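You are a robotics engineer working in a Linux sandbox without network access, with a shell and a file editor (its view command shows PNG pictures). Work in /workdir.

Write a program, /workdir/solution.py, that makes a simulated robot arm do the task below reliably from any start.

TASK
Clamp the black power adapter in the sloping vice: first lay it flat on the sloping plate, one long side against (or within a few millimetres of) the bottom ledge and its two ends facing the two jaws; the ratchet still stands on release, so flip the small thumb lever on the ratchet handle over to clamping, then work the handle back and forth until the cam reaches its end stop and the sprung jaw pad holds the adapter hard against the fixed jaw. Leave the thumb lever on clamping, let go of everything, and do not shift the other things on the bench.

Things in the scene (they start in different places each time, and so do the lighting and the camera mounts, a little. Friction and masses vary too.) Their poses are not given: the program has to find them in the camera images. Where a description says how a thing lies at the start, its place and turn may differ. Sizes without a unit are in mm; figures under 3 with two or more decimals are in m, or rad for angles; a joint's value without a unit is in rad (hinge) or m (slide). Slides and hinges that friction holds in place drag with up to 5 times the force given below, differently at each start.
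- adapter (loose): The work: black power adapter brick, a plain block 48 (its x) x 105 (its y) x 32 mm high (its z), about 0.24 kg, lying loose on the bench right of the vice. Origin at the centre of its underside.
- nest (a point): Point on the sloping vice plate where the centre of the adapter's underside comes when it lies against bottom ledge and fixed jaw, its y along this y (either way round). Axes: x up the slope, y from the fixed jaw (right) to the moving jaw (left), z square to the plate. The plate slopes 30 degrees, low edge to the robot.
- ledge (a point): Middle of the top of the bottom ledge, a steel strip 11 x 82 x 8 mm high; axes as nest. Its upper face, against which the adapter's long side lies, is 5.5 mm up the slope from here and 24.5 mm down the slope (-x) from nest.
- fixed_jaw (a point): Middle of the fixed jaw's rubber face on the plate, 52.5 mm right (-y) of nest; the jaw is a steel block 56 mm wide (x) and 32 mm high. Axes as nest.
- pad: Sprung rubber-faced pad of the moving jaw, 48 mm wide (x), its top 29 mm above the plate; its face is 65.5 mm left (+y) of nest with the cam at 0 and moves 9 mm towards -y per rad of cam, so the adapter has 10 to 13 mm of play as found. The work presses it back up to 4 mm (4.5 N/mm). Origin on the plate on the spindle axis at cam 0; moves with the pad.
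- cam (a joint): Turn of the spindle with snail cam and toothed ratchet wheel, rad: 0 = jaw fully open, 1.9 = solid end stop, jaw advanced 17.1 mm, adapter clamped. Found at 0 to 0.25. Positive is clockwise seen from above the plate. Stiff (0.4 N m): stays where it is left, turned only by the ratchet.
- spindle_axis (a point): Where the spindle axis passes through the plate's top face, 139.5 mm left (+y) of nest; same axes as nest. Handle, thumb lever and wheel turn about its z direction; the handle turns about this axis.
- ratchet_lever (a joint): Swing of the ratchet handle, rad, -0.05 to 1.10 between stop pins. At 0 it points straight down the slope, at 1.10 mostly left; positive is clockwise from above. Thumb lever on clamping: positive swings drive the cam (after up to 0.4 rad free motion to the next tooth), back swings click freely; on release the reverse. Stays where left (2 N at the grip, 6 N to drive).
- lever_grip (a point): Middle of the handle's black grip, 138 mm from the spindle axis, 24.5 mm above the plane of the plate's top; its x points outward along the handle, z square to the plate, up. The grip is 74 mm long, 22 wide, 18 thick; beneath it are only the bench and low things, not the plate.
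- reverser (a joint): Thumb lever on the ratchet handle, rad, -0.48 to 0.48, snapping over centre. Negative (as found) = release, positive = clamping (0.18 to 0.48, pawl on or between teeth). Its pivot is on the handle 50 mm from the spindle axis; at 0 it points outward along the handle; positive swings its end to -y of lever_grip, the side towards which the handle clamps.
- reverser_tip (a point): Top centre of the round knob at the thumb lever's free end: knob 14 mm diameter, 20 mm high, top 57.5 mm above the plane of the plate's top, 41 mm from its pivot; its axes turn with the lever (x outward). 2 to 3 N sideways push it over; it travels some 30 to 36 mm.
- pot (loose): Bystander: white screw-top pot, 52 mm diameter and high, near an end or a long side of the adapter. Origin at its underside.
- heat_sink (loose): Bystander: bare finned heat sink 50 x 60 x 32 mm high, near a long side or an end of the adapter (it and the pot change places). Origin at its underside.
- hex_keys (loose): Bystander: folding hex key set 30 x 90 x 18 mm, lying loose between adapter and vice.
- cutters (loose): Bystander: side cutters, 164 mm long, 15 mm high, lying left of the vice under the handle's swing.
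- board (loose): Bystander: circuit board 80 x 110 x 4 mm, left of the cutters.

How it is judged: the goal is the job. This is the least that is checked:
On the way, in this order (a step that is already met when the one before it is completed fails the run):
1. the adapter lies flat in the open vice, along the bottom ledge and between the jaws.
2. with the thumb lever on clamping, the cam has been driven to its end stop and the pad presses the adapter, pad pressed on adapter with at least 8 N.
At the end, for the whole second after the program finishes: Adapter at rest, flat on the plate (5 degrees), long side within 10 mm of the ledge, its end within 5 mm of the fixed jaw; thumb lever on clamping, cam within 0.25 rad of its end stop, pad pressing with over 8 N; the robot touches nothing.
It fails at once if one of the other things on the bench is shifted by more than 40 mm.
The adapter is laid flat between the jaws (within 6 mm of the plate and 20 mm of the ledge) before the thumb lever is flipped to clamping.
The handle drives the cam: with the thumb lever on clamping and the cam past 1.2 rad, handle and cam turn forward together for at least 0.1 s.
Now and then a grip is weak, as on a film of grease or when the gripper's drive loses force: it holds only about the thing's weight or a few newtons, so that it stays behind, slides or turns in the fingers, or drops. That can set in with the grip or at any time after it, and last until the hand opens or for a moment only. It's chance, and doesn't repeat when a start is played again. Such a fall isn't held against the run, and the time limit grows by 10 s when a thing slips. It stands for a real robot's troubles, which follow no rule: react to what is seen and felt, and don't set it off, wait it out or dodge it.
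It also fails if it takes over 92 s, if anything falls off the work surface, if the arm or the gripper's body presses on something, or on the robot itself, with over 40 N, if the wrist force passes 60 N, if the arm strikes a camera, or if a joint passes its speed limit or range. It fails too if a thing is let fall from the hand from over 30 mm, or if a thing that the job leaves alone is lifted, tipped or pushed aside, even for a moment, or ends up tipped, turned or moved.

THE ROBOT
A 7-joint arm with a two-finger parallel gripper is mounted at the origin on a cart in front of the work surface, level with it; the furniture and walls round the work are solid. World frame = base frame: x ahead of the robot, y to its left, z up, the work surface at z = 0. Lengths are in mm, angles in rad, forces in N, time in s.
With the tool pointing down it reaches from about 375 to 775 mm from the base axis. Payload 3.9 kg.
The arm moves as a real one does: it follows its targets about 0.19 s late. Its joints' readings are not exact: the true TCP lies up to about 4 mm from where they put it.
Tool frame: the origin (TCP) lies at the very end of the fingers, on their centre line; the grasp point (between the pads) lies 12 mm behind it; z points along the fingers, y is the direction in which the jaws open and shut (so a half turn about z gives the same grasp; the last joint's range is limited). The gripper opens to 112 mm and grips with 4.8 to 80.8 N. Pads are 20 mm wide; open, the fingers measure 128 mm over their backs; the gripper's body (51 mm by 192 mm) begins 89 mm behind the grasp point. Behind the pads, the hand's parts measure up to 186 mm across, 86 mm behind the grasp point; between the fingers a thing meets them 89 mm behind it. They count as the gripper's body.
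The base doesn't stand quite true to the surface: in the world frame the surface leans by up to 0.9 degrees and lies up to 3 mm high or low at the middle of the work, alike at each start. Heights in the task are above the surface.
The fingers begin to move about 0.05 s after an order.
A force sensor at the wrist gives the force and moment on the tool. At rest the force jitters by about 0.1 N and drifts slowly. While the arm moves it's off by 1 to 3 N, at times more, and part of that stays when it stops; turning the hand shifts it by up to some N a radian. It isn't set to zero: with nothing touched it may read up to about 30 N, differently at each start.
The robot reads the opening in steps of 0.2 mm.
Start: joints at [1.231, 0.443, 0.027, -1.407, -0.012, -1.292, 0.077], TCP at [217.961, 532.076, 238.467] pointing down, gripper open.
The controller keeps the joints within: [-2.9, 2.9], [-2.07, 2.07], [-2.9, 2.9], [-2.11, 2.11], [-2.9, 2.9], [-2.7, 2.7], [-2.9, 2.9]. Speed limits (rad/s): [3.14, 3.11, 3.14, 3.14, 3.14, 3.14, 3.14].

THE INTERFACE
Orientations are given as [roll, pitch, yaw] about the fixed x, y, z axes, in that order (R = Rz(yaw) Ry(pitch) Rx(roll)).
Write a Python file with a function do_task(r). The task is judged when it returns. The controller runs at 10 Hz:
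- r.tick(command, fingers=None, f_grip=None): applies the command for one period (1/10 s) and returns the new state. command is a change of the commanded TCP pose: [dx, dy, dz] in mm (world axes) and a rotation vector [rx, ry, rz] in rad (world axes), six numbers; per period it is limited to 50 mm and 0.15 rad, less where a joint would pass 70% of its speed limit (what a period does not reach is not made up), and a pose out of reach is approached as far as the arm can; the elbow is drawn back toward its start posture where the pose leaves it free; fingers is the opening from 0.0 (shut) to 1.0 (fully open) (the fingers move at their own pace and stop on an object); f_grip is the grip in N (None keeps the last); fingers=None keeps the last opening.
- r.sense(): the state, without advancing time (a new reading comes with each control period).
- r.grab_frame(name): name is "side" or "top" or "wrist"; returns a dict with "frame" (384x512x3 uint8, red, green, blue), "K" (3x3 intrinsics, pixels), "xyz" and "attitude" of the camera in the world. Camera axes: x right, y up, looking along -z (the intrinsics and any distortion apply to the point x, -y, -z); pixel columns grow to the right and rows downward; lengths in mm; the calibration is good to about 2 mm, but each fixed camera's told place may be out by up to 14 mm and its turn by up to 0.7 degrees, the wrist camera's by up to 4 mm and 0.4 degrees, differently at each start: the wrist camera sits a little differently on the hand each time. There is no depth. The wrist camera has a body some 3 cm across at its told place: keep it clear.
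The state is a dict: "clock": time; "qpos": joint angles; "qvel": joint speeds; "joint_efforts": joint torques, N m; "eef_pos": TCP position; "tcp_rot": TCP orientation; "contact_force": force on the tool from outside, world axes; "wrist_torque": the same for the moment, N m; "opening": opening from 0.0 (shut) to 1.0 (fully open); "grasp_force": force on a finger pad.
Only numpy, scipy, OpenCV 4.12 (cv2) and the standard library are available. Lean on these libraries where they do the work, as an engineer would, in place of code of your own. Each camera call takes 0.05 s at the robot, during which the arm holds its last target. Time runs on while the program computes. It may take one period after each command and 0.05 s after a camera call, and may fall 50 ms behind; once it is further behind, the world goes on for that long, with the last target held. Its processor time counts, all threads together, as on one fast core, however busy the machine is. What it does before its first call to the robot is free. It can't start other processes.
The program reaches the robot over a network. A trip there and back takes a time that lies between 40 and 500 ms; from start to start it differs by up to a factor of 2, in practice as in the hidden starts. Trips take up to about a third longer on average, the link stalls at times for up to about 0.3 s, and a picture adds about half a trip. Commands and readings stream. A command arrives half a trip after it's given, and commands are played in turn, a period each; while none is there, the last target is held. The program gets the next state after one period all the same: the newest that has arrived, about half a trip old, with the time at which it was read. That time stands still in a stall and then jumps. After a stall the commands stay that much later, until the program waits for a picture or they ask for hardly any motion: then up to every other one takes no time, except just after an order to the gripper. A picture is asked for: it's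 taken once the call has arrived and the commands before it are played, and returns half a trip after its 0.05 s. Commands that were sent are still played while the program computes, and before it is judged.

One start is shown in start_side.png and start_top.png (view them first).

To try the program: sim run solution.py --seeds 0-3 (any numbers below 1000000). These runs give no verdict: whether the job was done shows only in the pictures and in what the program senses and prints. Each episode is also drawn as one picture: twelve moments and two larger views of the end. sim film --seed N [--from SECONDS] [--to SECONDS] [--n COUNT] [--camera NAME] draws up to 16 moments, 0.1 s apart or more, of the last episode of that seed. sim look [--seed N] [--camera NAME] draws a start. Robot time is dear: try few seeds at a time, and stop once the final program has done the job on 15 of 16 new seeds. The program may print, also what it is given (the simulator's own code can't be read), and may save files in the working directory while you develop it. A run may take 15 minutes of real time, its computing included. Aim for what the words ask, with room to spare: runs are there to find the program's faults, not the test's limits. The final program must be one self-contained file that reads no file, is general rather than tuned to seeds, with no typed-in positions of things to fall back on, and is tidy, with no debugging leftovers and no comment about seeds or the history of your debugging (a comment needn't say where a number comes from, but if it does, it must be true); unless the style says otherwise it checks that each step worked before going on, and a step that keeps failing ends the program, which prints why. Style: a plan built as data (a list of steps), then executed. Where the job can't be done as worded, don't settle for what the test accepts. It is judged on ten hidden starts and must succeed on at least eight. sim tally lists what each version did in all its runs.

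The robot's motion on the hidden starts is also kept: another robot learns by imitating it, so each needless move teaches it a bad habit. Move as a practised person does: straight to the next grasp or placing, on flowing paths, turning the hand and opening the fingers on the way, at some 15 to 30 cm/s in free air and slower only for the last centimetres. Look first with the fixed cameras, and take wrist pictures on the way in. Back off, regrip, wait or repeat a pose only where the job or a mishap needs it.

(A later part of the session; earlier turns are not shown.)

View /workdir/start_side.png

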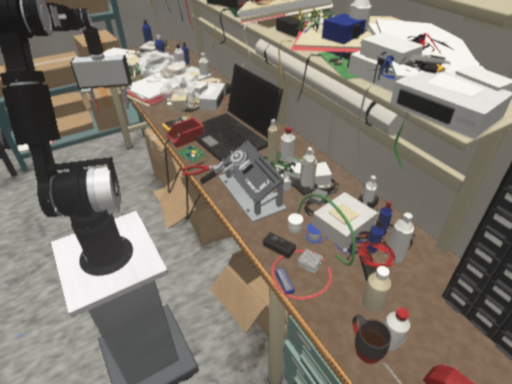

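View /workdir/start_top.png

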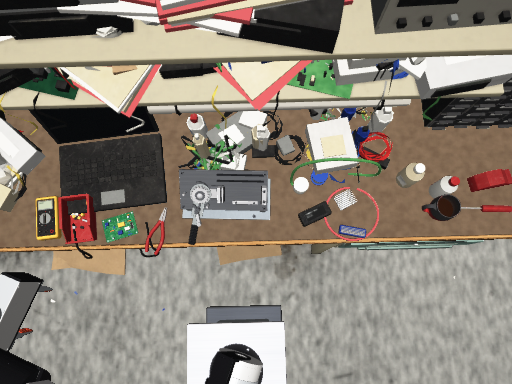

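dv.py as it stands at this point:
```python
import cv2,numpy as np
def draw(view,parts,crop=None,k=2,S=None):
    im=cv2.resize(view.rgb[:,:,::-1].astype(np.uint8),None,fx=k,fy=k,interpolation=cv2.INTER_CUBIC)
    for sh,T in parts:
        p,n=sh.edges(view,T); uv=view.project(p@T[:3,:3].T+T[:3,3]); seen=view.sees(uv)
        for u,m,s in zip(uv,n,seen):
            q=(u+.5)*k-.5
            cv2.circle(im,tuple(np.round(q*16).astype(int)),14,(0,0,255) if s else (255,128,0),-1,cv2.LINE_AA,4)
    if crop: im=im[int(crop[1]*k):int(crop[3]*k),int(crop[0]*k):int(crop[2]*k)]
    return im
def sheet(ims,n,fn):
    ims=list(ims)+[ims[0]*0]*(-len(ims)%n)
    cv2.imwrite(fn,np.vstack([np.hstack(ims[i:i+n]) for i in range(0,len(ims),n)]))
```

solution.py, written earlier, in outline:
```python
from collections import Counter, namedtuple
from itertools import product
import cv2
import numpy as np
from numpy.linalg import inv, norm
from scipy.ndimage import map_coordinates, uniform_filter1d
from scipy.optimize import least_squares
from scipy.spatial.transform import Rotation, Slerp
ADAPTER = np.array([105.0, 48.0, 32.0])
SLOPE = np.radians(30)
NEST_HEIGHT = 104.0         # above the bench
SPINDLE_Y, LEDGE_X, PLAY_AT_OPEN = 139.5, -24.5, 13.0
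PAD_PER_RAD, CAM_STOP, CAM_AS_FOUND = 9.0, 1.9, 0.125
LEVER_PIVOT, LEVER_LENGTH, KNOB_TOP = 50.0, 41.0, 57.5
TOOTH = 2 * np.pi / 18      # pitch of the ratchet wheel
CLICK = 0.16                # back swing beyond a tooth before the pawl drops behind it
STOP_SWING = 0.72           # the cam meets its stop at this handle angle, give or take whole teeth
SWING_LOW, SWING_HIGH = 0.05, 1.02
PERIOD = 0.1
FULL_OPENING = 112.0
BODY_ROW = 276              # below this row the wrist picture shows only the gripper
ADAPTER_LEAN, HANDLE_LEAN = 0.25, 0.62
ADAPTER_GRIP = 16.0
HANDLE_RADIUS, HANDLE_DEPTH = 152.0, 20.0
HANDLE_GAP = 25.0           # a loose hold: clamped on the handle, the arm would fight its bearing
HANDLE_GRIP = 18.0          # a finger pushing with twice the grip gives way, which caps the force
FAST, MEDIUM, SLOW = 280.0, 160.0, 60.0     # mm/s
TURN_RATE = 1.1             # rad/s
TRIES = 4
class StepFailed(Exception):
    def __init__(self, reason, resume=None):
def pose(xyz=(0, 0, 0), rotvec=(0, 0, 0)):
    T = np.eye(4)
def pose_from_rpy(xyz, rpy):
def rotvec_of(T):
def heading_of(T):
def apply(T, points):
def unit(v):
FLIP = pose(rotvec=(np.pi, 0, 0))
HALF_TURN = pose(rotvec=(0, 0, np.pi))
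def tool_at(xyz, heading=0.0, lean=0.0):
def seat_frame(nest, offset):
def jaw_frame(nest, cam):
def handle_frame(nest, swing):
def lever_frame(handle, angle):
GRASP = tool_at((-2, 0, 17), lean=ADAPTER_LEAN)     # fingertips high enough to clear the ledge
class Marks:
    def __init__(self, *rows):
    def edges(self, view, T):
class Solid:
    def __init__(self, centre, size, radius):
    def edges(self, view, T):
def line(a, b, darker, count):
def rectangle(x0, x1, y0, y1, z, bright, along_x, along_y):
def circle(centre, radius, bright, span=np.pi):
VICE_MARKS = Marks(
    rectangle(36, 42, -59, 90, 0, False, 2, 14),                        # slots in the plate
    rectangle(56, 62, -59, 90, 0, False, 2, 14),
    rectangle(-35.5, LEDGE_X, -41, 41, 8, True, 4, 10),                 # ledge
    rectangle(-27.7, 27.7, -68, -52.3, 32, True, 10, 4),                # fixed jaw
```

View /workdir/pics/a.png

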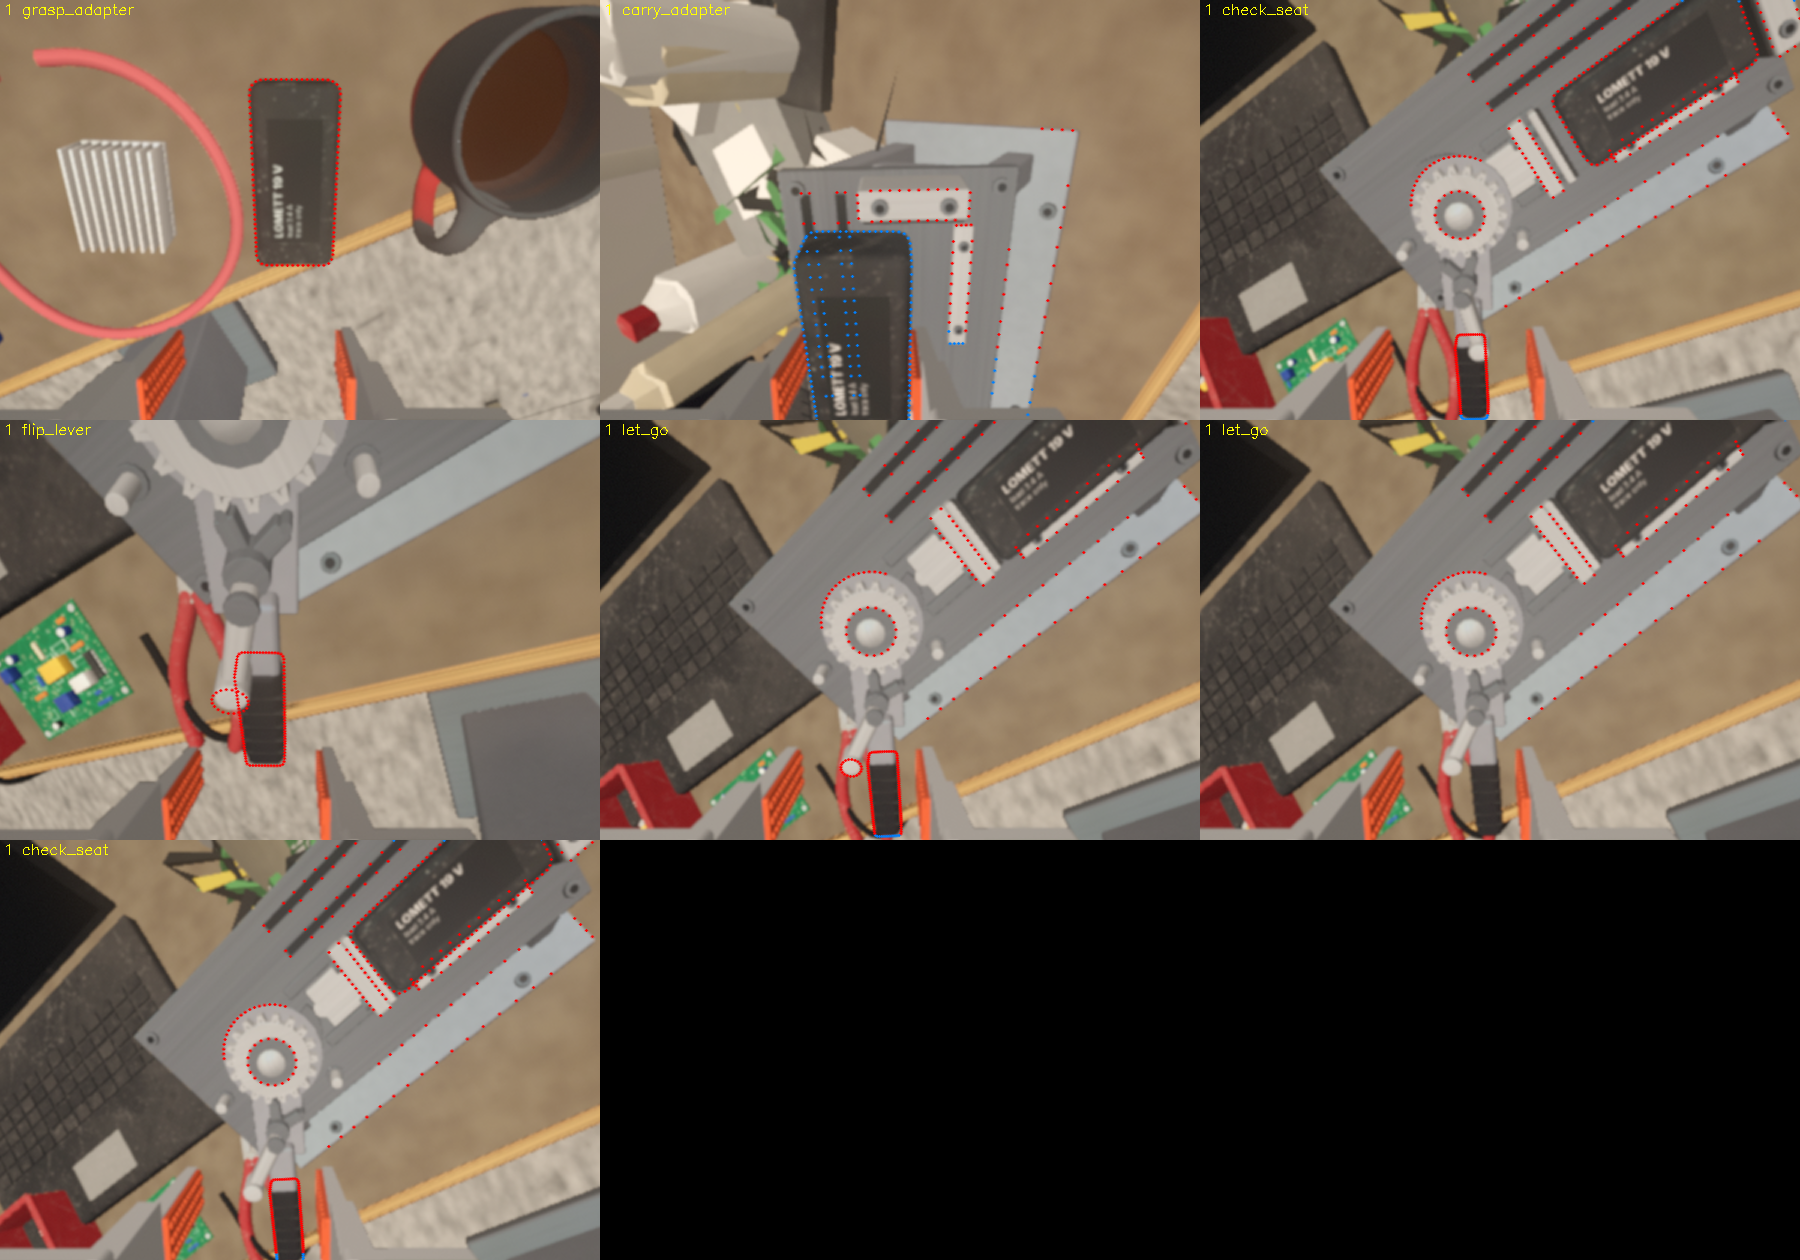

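```bash
cd /workdir; cat > t3.py <<'E'
import pickle; from solution import *; from dv import *; import solution as S
np.set_printoptions(precision=2,suppress=True,linewidth=200)
L=pickle.load(open('d/r1.pkl','rb'));V=L['views']
for v in V: v.rgb=v.rgb.astype(np.float32)
for t in L['ticks']:
    if t[0] in('grasp_adapter','carry_adapter') and 6<t[4]['clock']<7.9: print(round(t[4]['clock'],1),t[1][:3,3],t[4]['eef_pos'],t[4]['contact_force'],round(t[4]['opening']*112,1),round(t[4]['grasp_force'],1))
for size,r in [((105,48,32),6),((105,48,32),7),((105,48,32),8),((104.4,47.4,31.4),6),((104.4,47.4,31.4),5)]:
    sol=Solid((0,0,16),size,r);print(size,r)
    for i in (2,3,4,8):
        v=V[i];v.clear[1:225,1:-1]=1;T=[T for s,T in v.fits if isinstance(s,Solid) and len(s.points)==len(ADAPTER_SOLID.points) and np.allclose(s.points,ADAPTER_SOLID.points)][0]
        if i>=4: N=v.fits[0][1]; ref=seat_frame(N,(0,0,0))
        else: ref=T
        x,m=fit(v,lambda x:[(sol,T@pose(x[:3],x[3:]))],(4,4,5,.01,.01 if i!=3 else .05,.02),(3,2,2));T2=T@pose(x[:3],x[3:]);pt,n,px,c=snap(v,sol,T2,2);e=((v.project(apply(T2,pt))-px)*n).sum(1)
        print('  ',i,(inv(ref)@T2)[:3,3],rotvec_of(inv(ref)@T2)*57,np.array(m),np.mean(abs(e)).round(3))
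sheet([draw(V[4],V[4].fits,(330,50,430,150),7),draw(V[6],V[6].fits,(240,30,340,130),7)],2,'pics/a.png')
E
python3 t3.py
```

View /workdir/pics/a.png

```text
6.0 [ 471.52 -522.9    32.87] [ 460.97 -514.02   53.92] [-0.89 -6.95 -1.83] 72.0 0.0
6.1 [ 471.85 -523.16   26.81] [ 466.32 -518.23   44.45] [-0.48 -5.79 -3.14] 72.0 0.0
6.2 [ 471.86 -523.16   21.76] [ 469.17 -520.49   36.72] [-1.11 -5.55 -2.81] 72.0 0.0
6.3 [ 471.86 -523.16   18.37] [ 469.54 -520.71   30.95] [-1.6  -5.75 -3.17] 72.0 0.0
6.4 [ 471.86 -523.16   16.84] [ 471.22 -522.17   26.34] [-0.69 -5.43 -2.61] 72.0 0.0
6.5 [ 471.86 -523.16   16.51] [ 472.98 -523.66   23.32] [-0.86 -5.94 -2.81] 72.0 0.0
6.6 [ 471.86 -523.16   16.5 ] [ 473.23 -523.9    20.83] [-0.75 -6.11 -2.63] 72.0 0.0
6.7 [ 471.86 -523.16   16.5 ] [ 472.71 -523.44   18.88] [-1.32 -6.45 -2.46] 72.0 0.0
6.8 [ 471.86 -523.16   16.5 ] [ 472.31 -523.11   17.61] [-1.15 -5.84 -2.79] 67.0 0.0
6.9 [ 471.86 -523.16   16.5 ] [ 471.92 -522.74   16.35] [-1.26 -5.82 -2.74] 54.5 0.0
7.0 [ 471.86 -523.16   16.5 ] [ 471.63 -522.89   15.88] [-1.47 -2.84 11.38] 47.8 16.0
7.1 [ 471.86 -523.16   16.98] [ 471.59 -522.9    15.86] [-2.23 -0.66 22.18] 47.8 16.0
7.2 [ 471.86 -523.16   19.82] [ 471.58 -522.86   15.85] [-2.1  -1.88 18.95] 47.8 16.0
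7.3 [ 471.86 -523.16   27.12] [ 471.62 -522.87   15.89] [-2.3  -2.54 14.83] 47.8 16.0
7.4 [ 471.89 -523.07   39.72] [ 471.72 -523.02   15.97] [-2.29 -5.79 -0.73] 47.8 16.0
7.5 [ 472.4  -521.27   55.89] [ 471.71 -521.84   18.56] [-1.01 -6.35 -6.79] 47.8 16.0
7.6 [ 474.17 -514.96   72.1 ] [ 469.88 -519.89   28.58] [-1.9  -5.94 -6.55] 47.8 16.0
7.7 [ 477.84 -501.92   85.31] [ 471.01 -519.52   44.87] [-1.46 -7.   -4.43] 47.8 16.0
7.8 [ 483.41 -482.13   95.04] [ 472.29 -517.74   61.29] [-2.92 -5.37 -4.37] 47.8 16.0
(105, 48, 32) 6
   2 [-0.04 -0.11  0.04] [-0.27  0.28 -0.01] [1.] 0.119
   3 [-0.12  0.07  0.77] [ 0.09  0.98 -0.04] [0.96] 0.119
   4 [-3.94 -1.93 -3.21] [-1.12 -0.17 -0.06] [0.85] 0.097
   8 [-2.23 -1.83 -2.5 ] [-1.54 -0.37 -0.12] [0.87] 0.179
(105, 48, 32) 7
   2 [-0.15 -0.1   1.24] [-0.26  0.02 -0.01] [1.] 0.155
   3 [ 0.78 -0.04  1.64] [-0.06  0.76 -0.  ] [0.94] 0.152
   4 [-4.17 -1.6  -0.91] [-1.17 -0.26 -0.09] [0.86] 0.134
   8 [-2.33 -1.61 -0.9 ] [-1.45 -0.36 -0.13] [0.88] 0.186
(105, 48, 32) 8
   2 [-0.24 -0.06  2.38] [-0.2  -0.15  0.  ] [0.99] 0.204
   3 [ 1.56 -0.04  2.55] [-0.1   0.71 -0.03] [0.88] 0.195
   4 [-4.32 -1.31  1.  ] [-1.18 -0.27 -0.09] [0.86] 0.185
   8 [-2.52 -1.36  0.82] [-1.39 -0.31 -0.15] [0.88] 0.152
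(104.4, 47.4, 31.4) 6
   2 [-0.53 -0.1   2.48] [-0.26  0.42 -0.01] [1.] 0.172
   3 [ 1.32 -0.18  2.69] [ 0.06  0.7  -0.03] [0.96] 0.129
   4 [-4.45 -1.23  0.25] [-0.9  -0.16 -0.07] [0.86] 0.103
   8 [-2.73 -1.18  1.06] [-1.44 -0.38 -0.14] [0.87] 0.183
(104.4, 47.4, 31.4) 5
   2 [-0.4  -0.08  1.26] [-0.24  0.68  0.  ] [1.] 0.173
   3 [ 0.42 -0.06  1.71] [ 0.23  0.82 -0.06] [0.94] 0.158
   4 [-4.26 -1.54 -1.94] [-0.86  0.03 -0.06] [0.84] 0.093
   8 [-2.61 -1.39 -0.54] [-1.5  -0.39 -0.12] [0.87] 0.151
```

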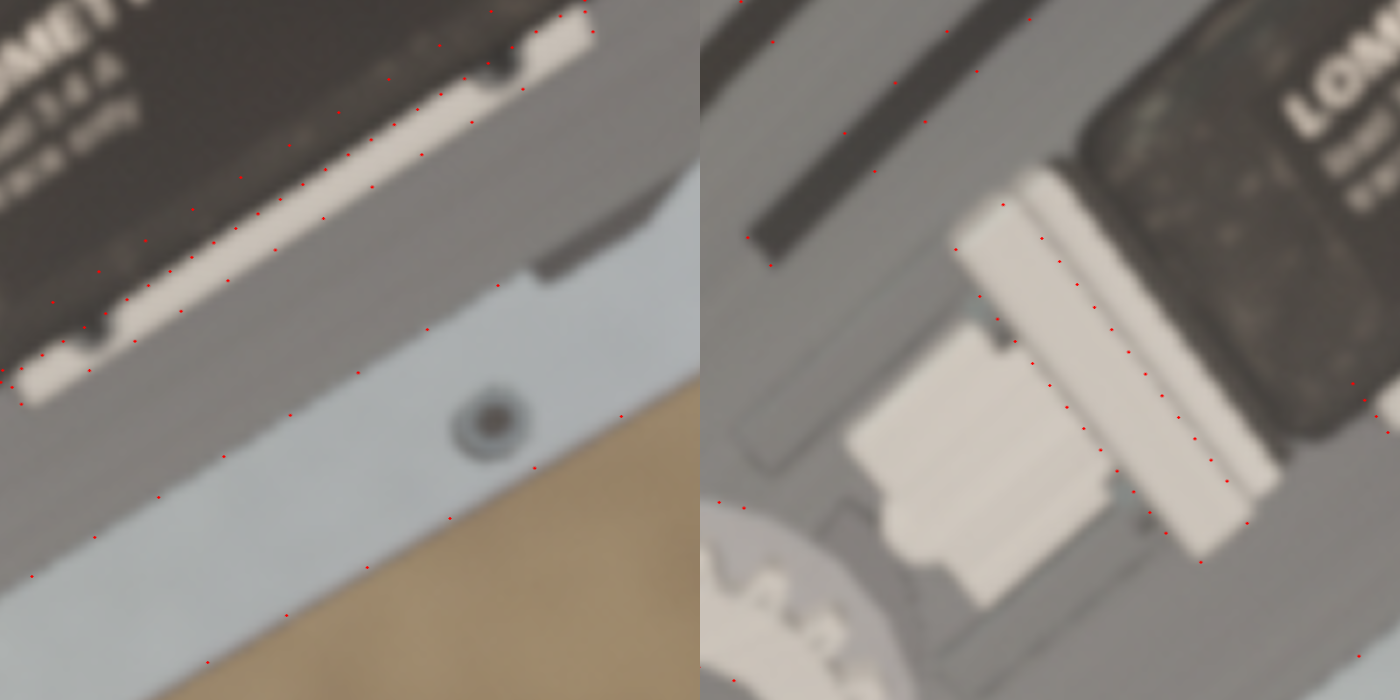

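```bash
cd /workdir; cat > t4.py <<'E'
import pickle; from solution import *; from dv import *
np.set_printoptions(precision=2,suppress=True,linewidth=200)
# slide geometry from views with differing parallax
out,log=pickle.load(open('d/p1.pkl','rb'));X,p,R0,t0=pickle.load(open('d/ba.pkl','rb'));data=[]
for i in range(6):
    v=View(out[i][0]);N=np.eye(4);N[:3,:3]=R0@Rotation.from_rotvec(X[i,3:]*.01).as_matrix();N[:3,3]=t0+X[i,:3];data.append((v,N))
L=pickle.load(open('d/r1.pkl','rb'))
for i in (4,6): v=L['views'][i];data.append((v,jaw_frame(v.fits[0][1],0 if i==4 else 1.9)))
for v,N in data:
    o=[]
    for z in (14,22,30):
        for s in(-1,1):
            M=Marks(line((s*14.5,92,z),(s*14.5,104,z),(s,0,0),6));x,m=fit(v,lambda x:[(M,N@pose((x[0],0,0)))],[9],(4,2));o.append(s*14.5+x[0])
    for s in(-1,1):
        M=Marks(line((s*17,87,31),(s*25,87,31),(0,1,0),6));x,m=fit(v,lambda x:[(M,N@pose((0,x[0],0)))],[9],(3,2));o.append(87+x[0])
    print((inv(N)@v.camera)[:3,3],np.array(o))
E
python3 t4.py
```

```text
[131.38 120.27 320.66] [-15.06  18.28 -11.22  14.5  -14.5   14.5   86.9   87.  ]
[ 39.08  44.78 317.99] [-14.9   15.4  -13.45  16.04 -12.    16.65  87.06  87.06]
[ 24.98 -12.37 268.34] [-14.85  15.01 -13.62  15.35 -12.32  15.64  87.01  86.72]
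[ 12.05 130.41 277.77] [-15.07  14.97 -14.24  14.85 -13.41  14.74  87.09  86.75]
[ 17.18 155.63 296.03] [-15.11  15.12 -14.19  15.17 -13.22  15.2   87.09  86.99]
[ 14.57  77.1  256.75] [-15.02  14.82 -14.04  14.8  -13.06  14.78  86.95  86.68]
[ 52.04  71.25 289.68] [-14.73  15.65 -12.76  16.71 -10.84  17.75  86.7   86.55]
[ 49.29  89.52 287.88] [-14.72  15.64 -12.85  16.6  -10.99  17.59  87.75  87.73]
```

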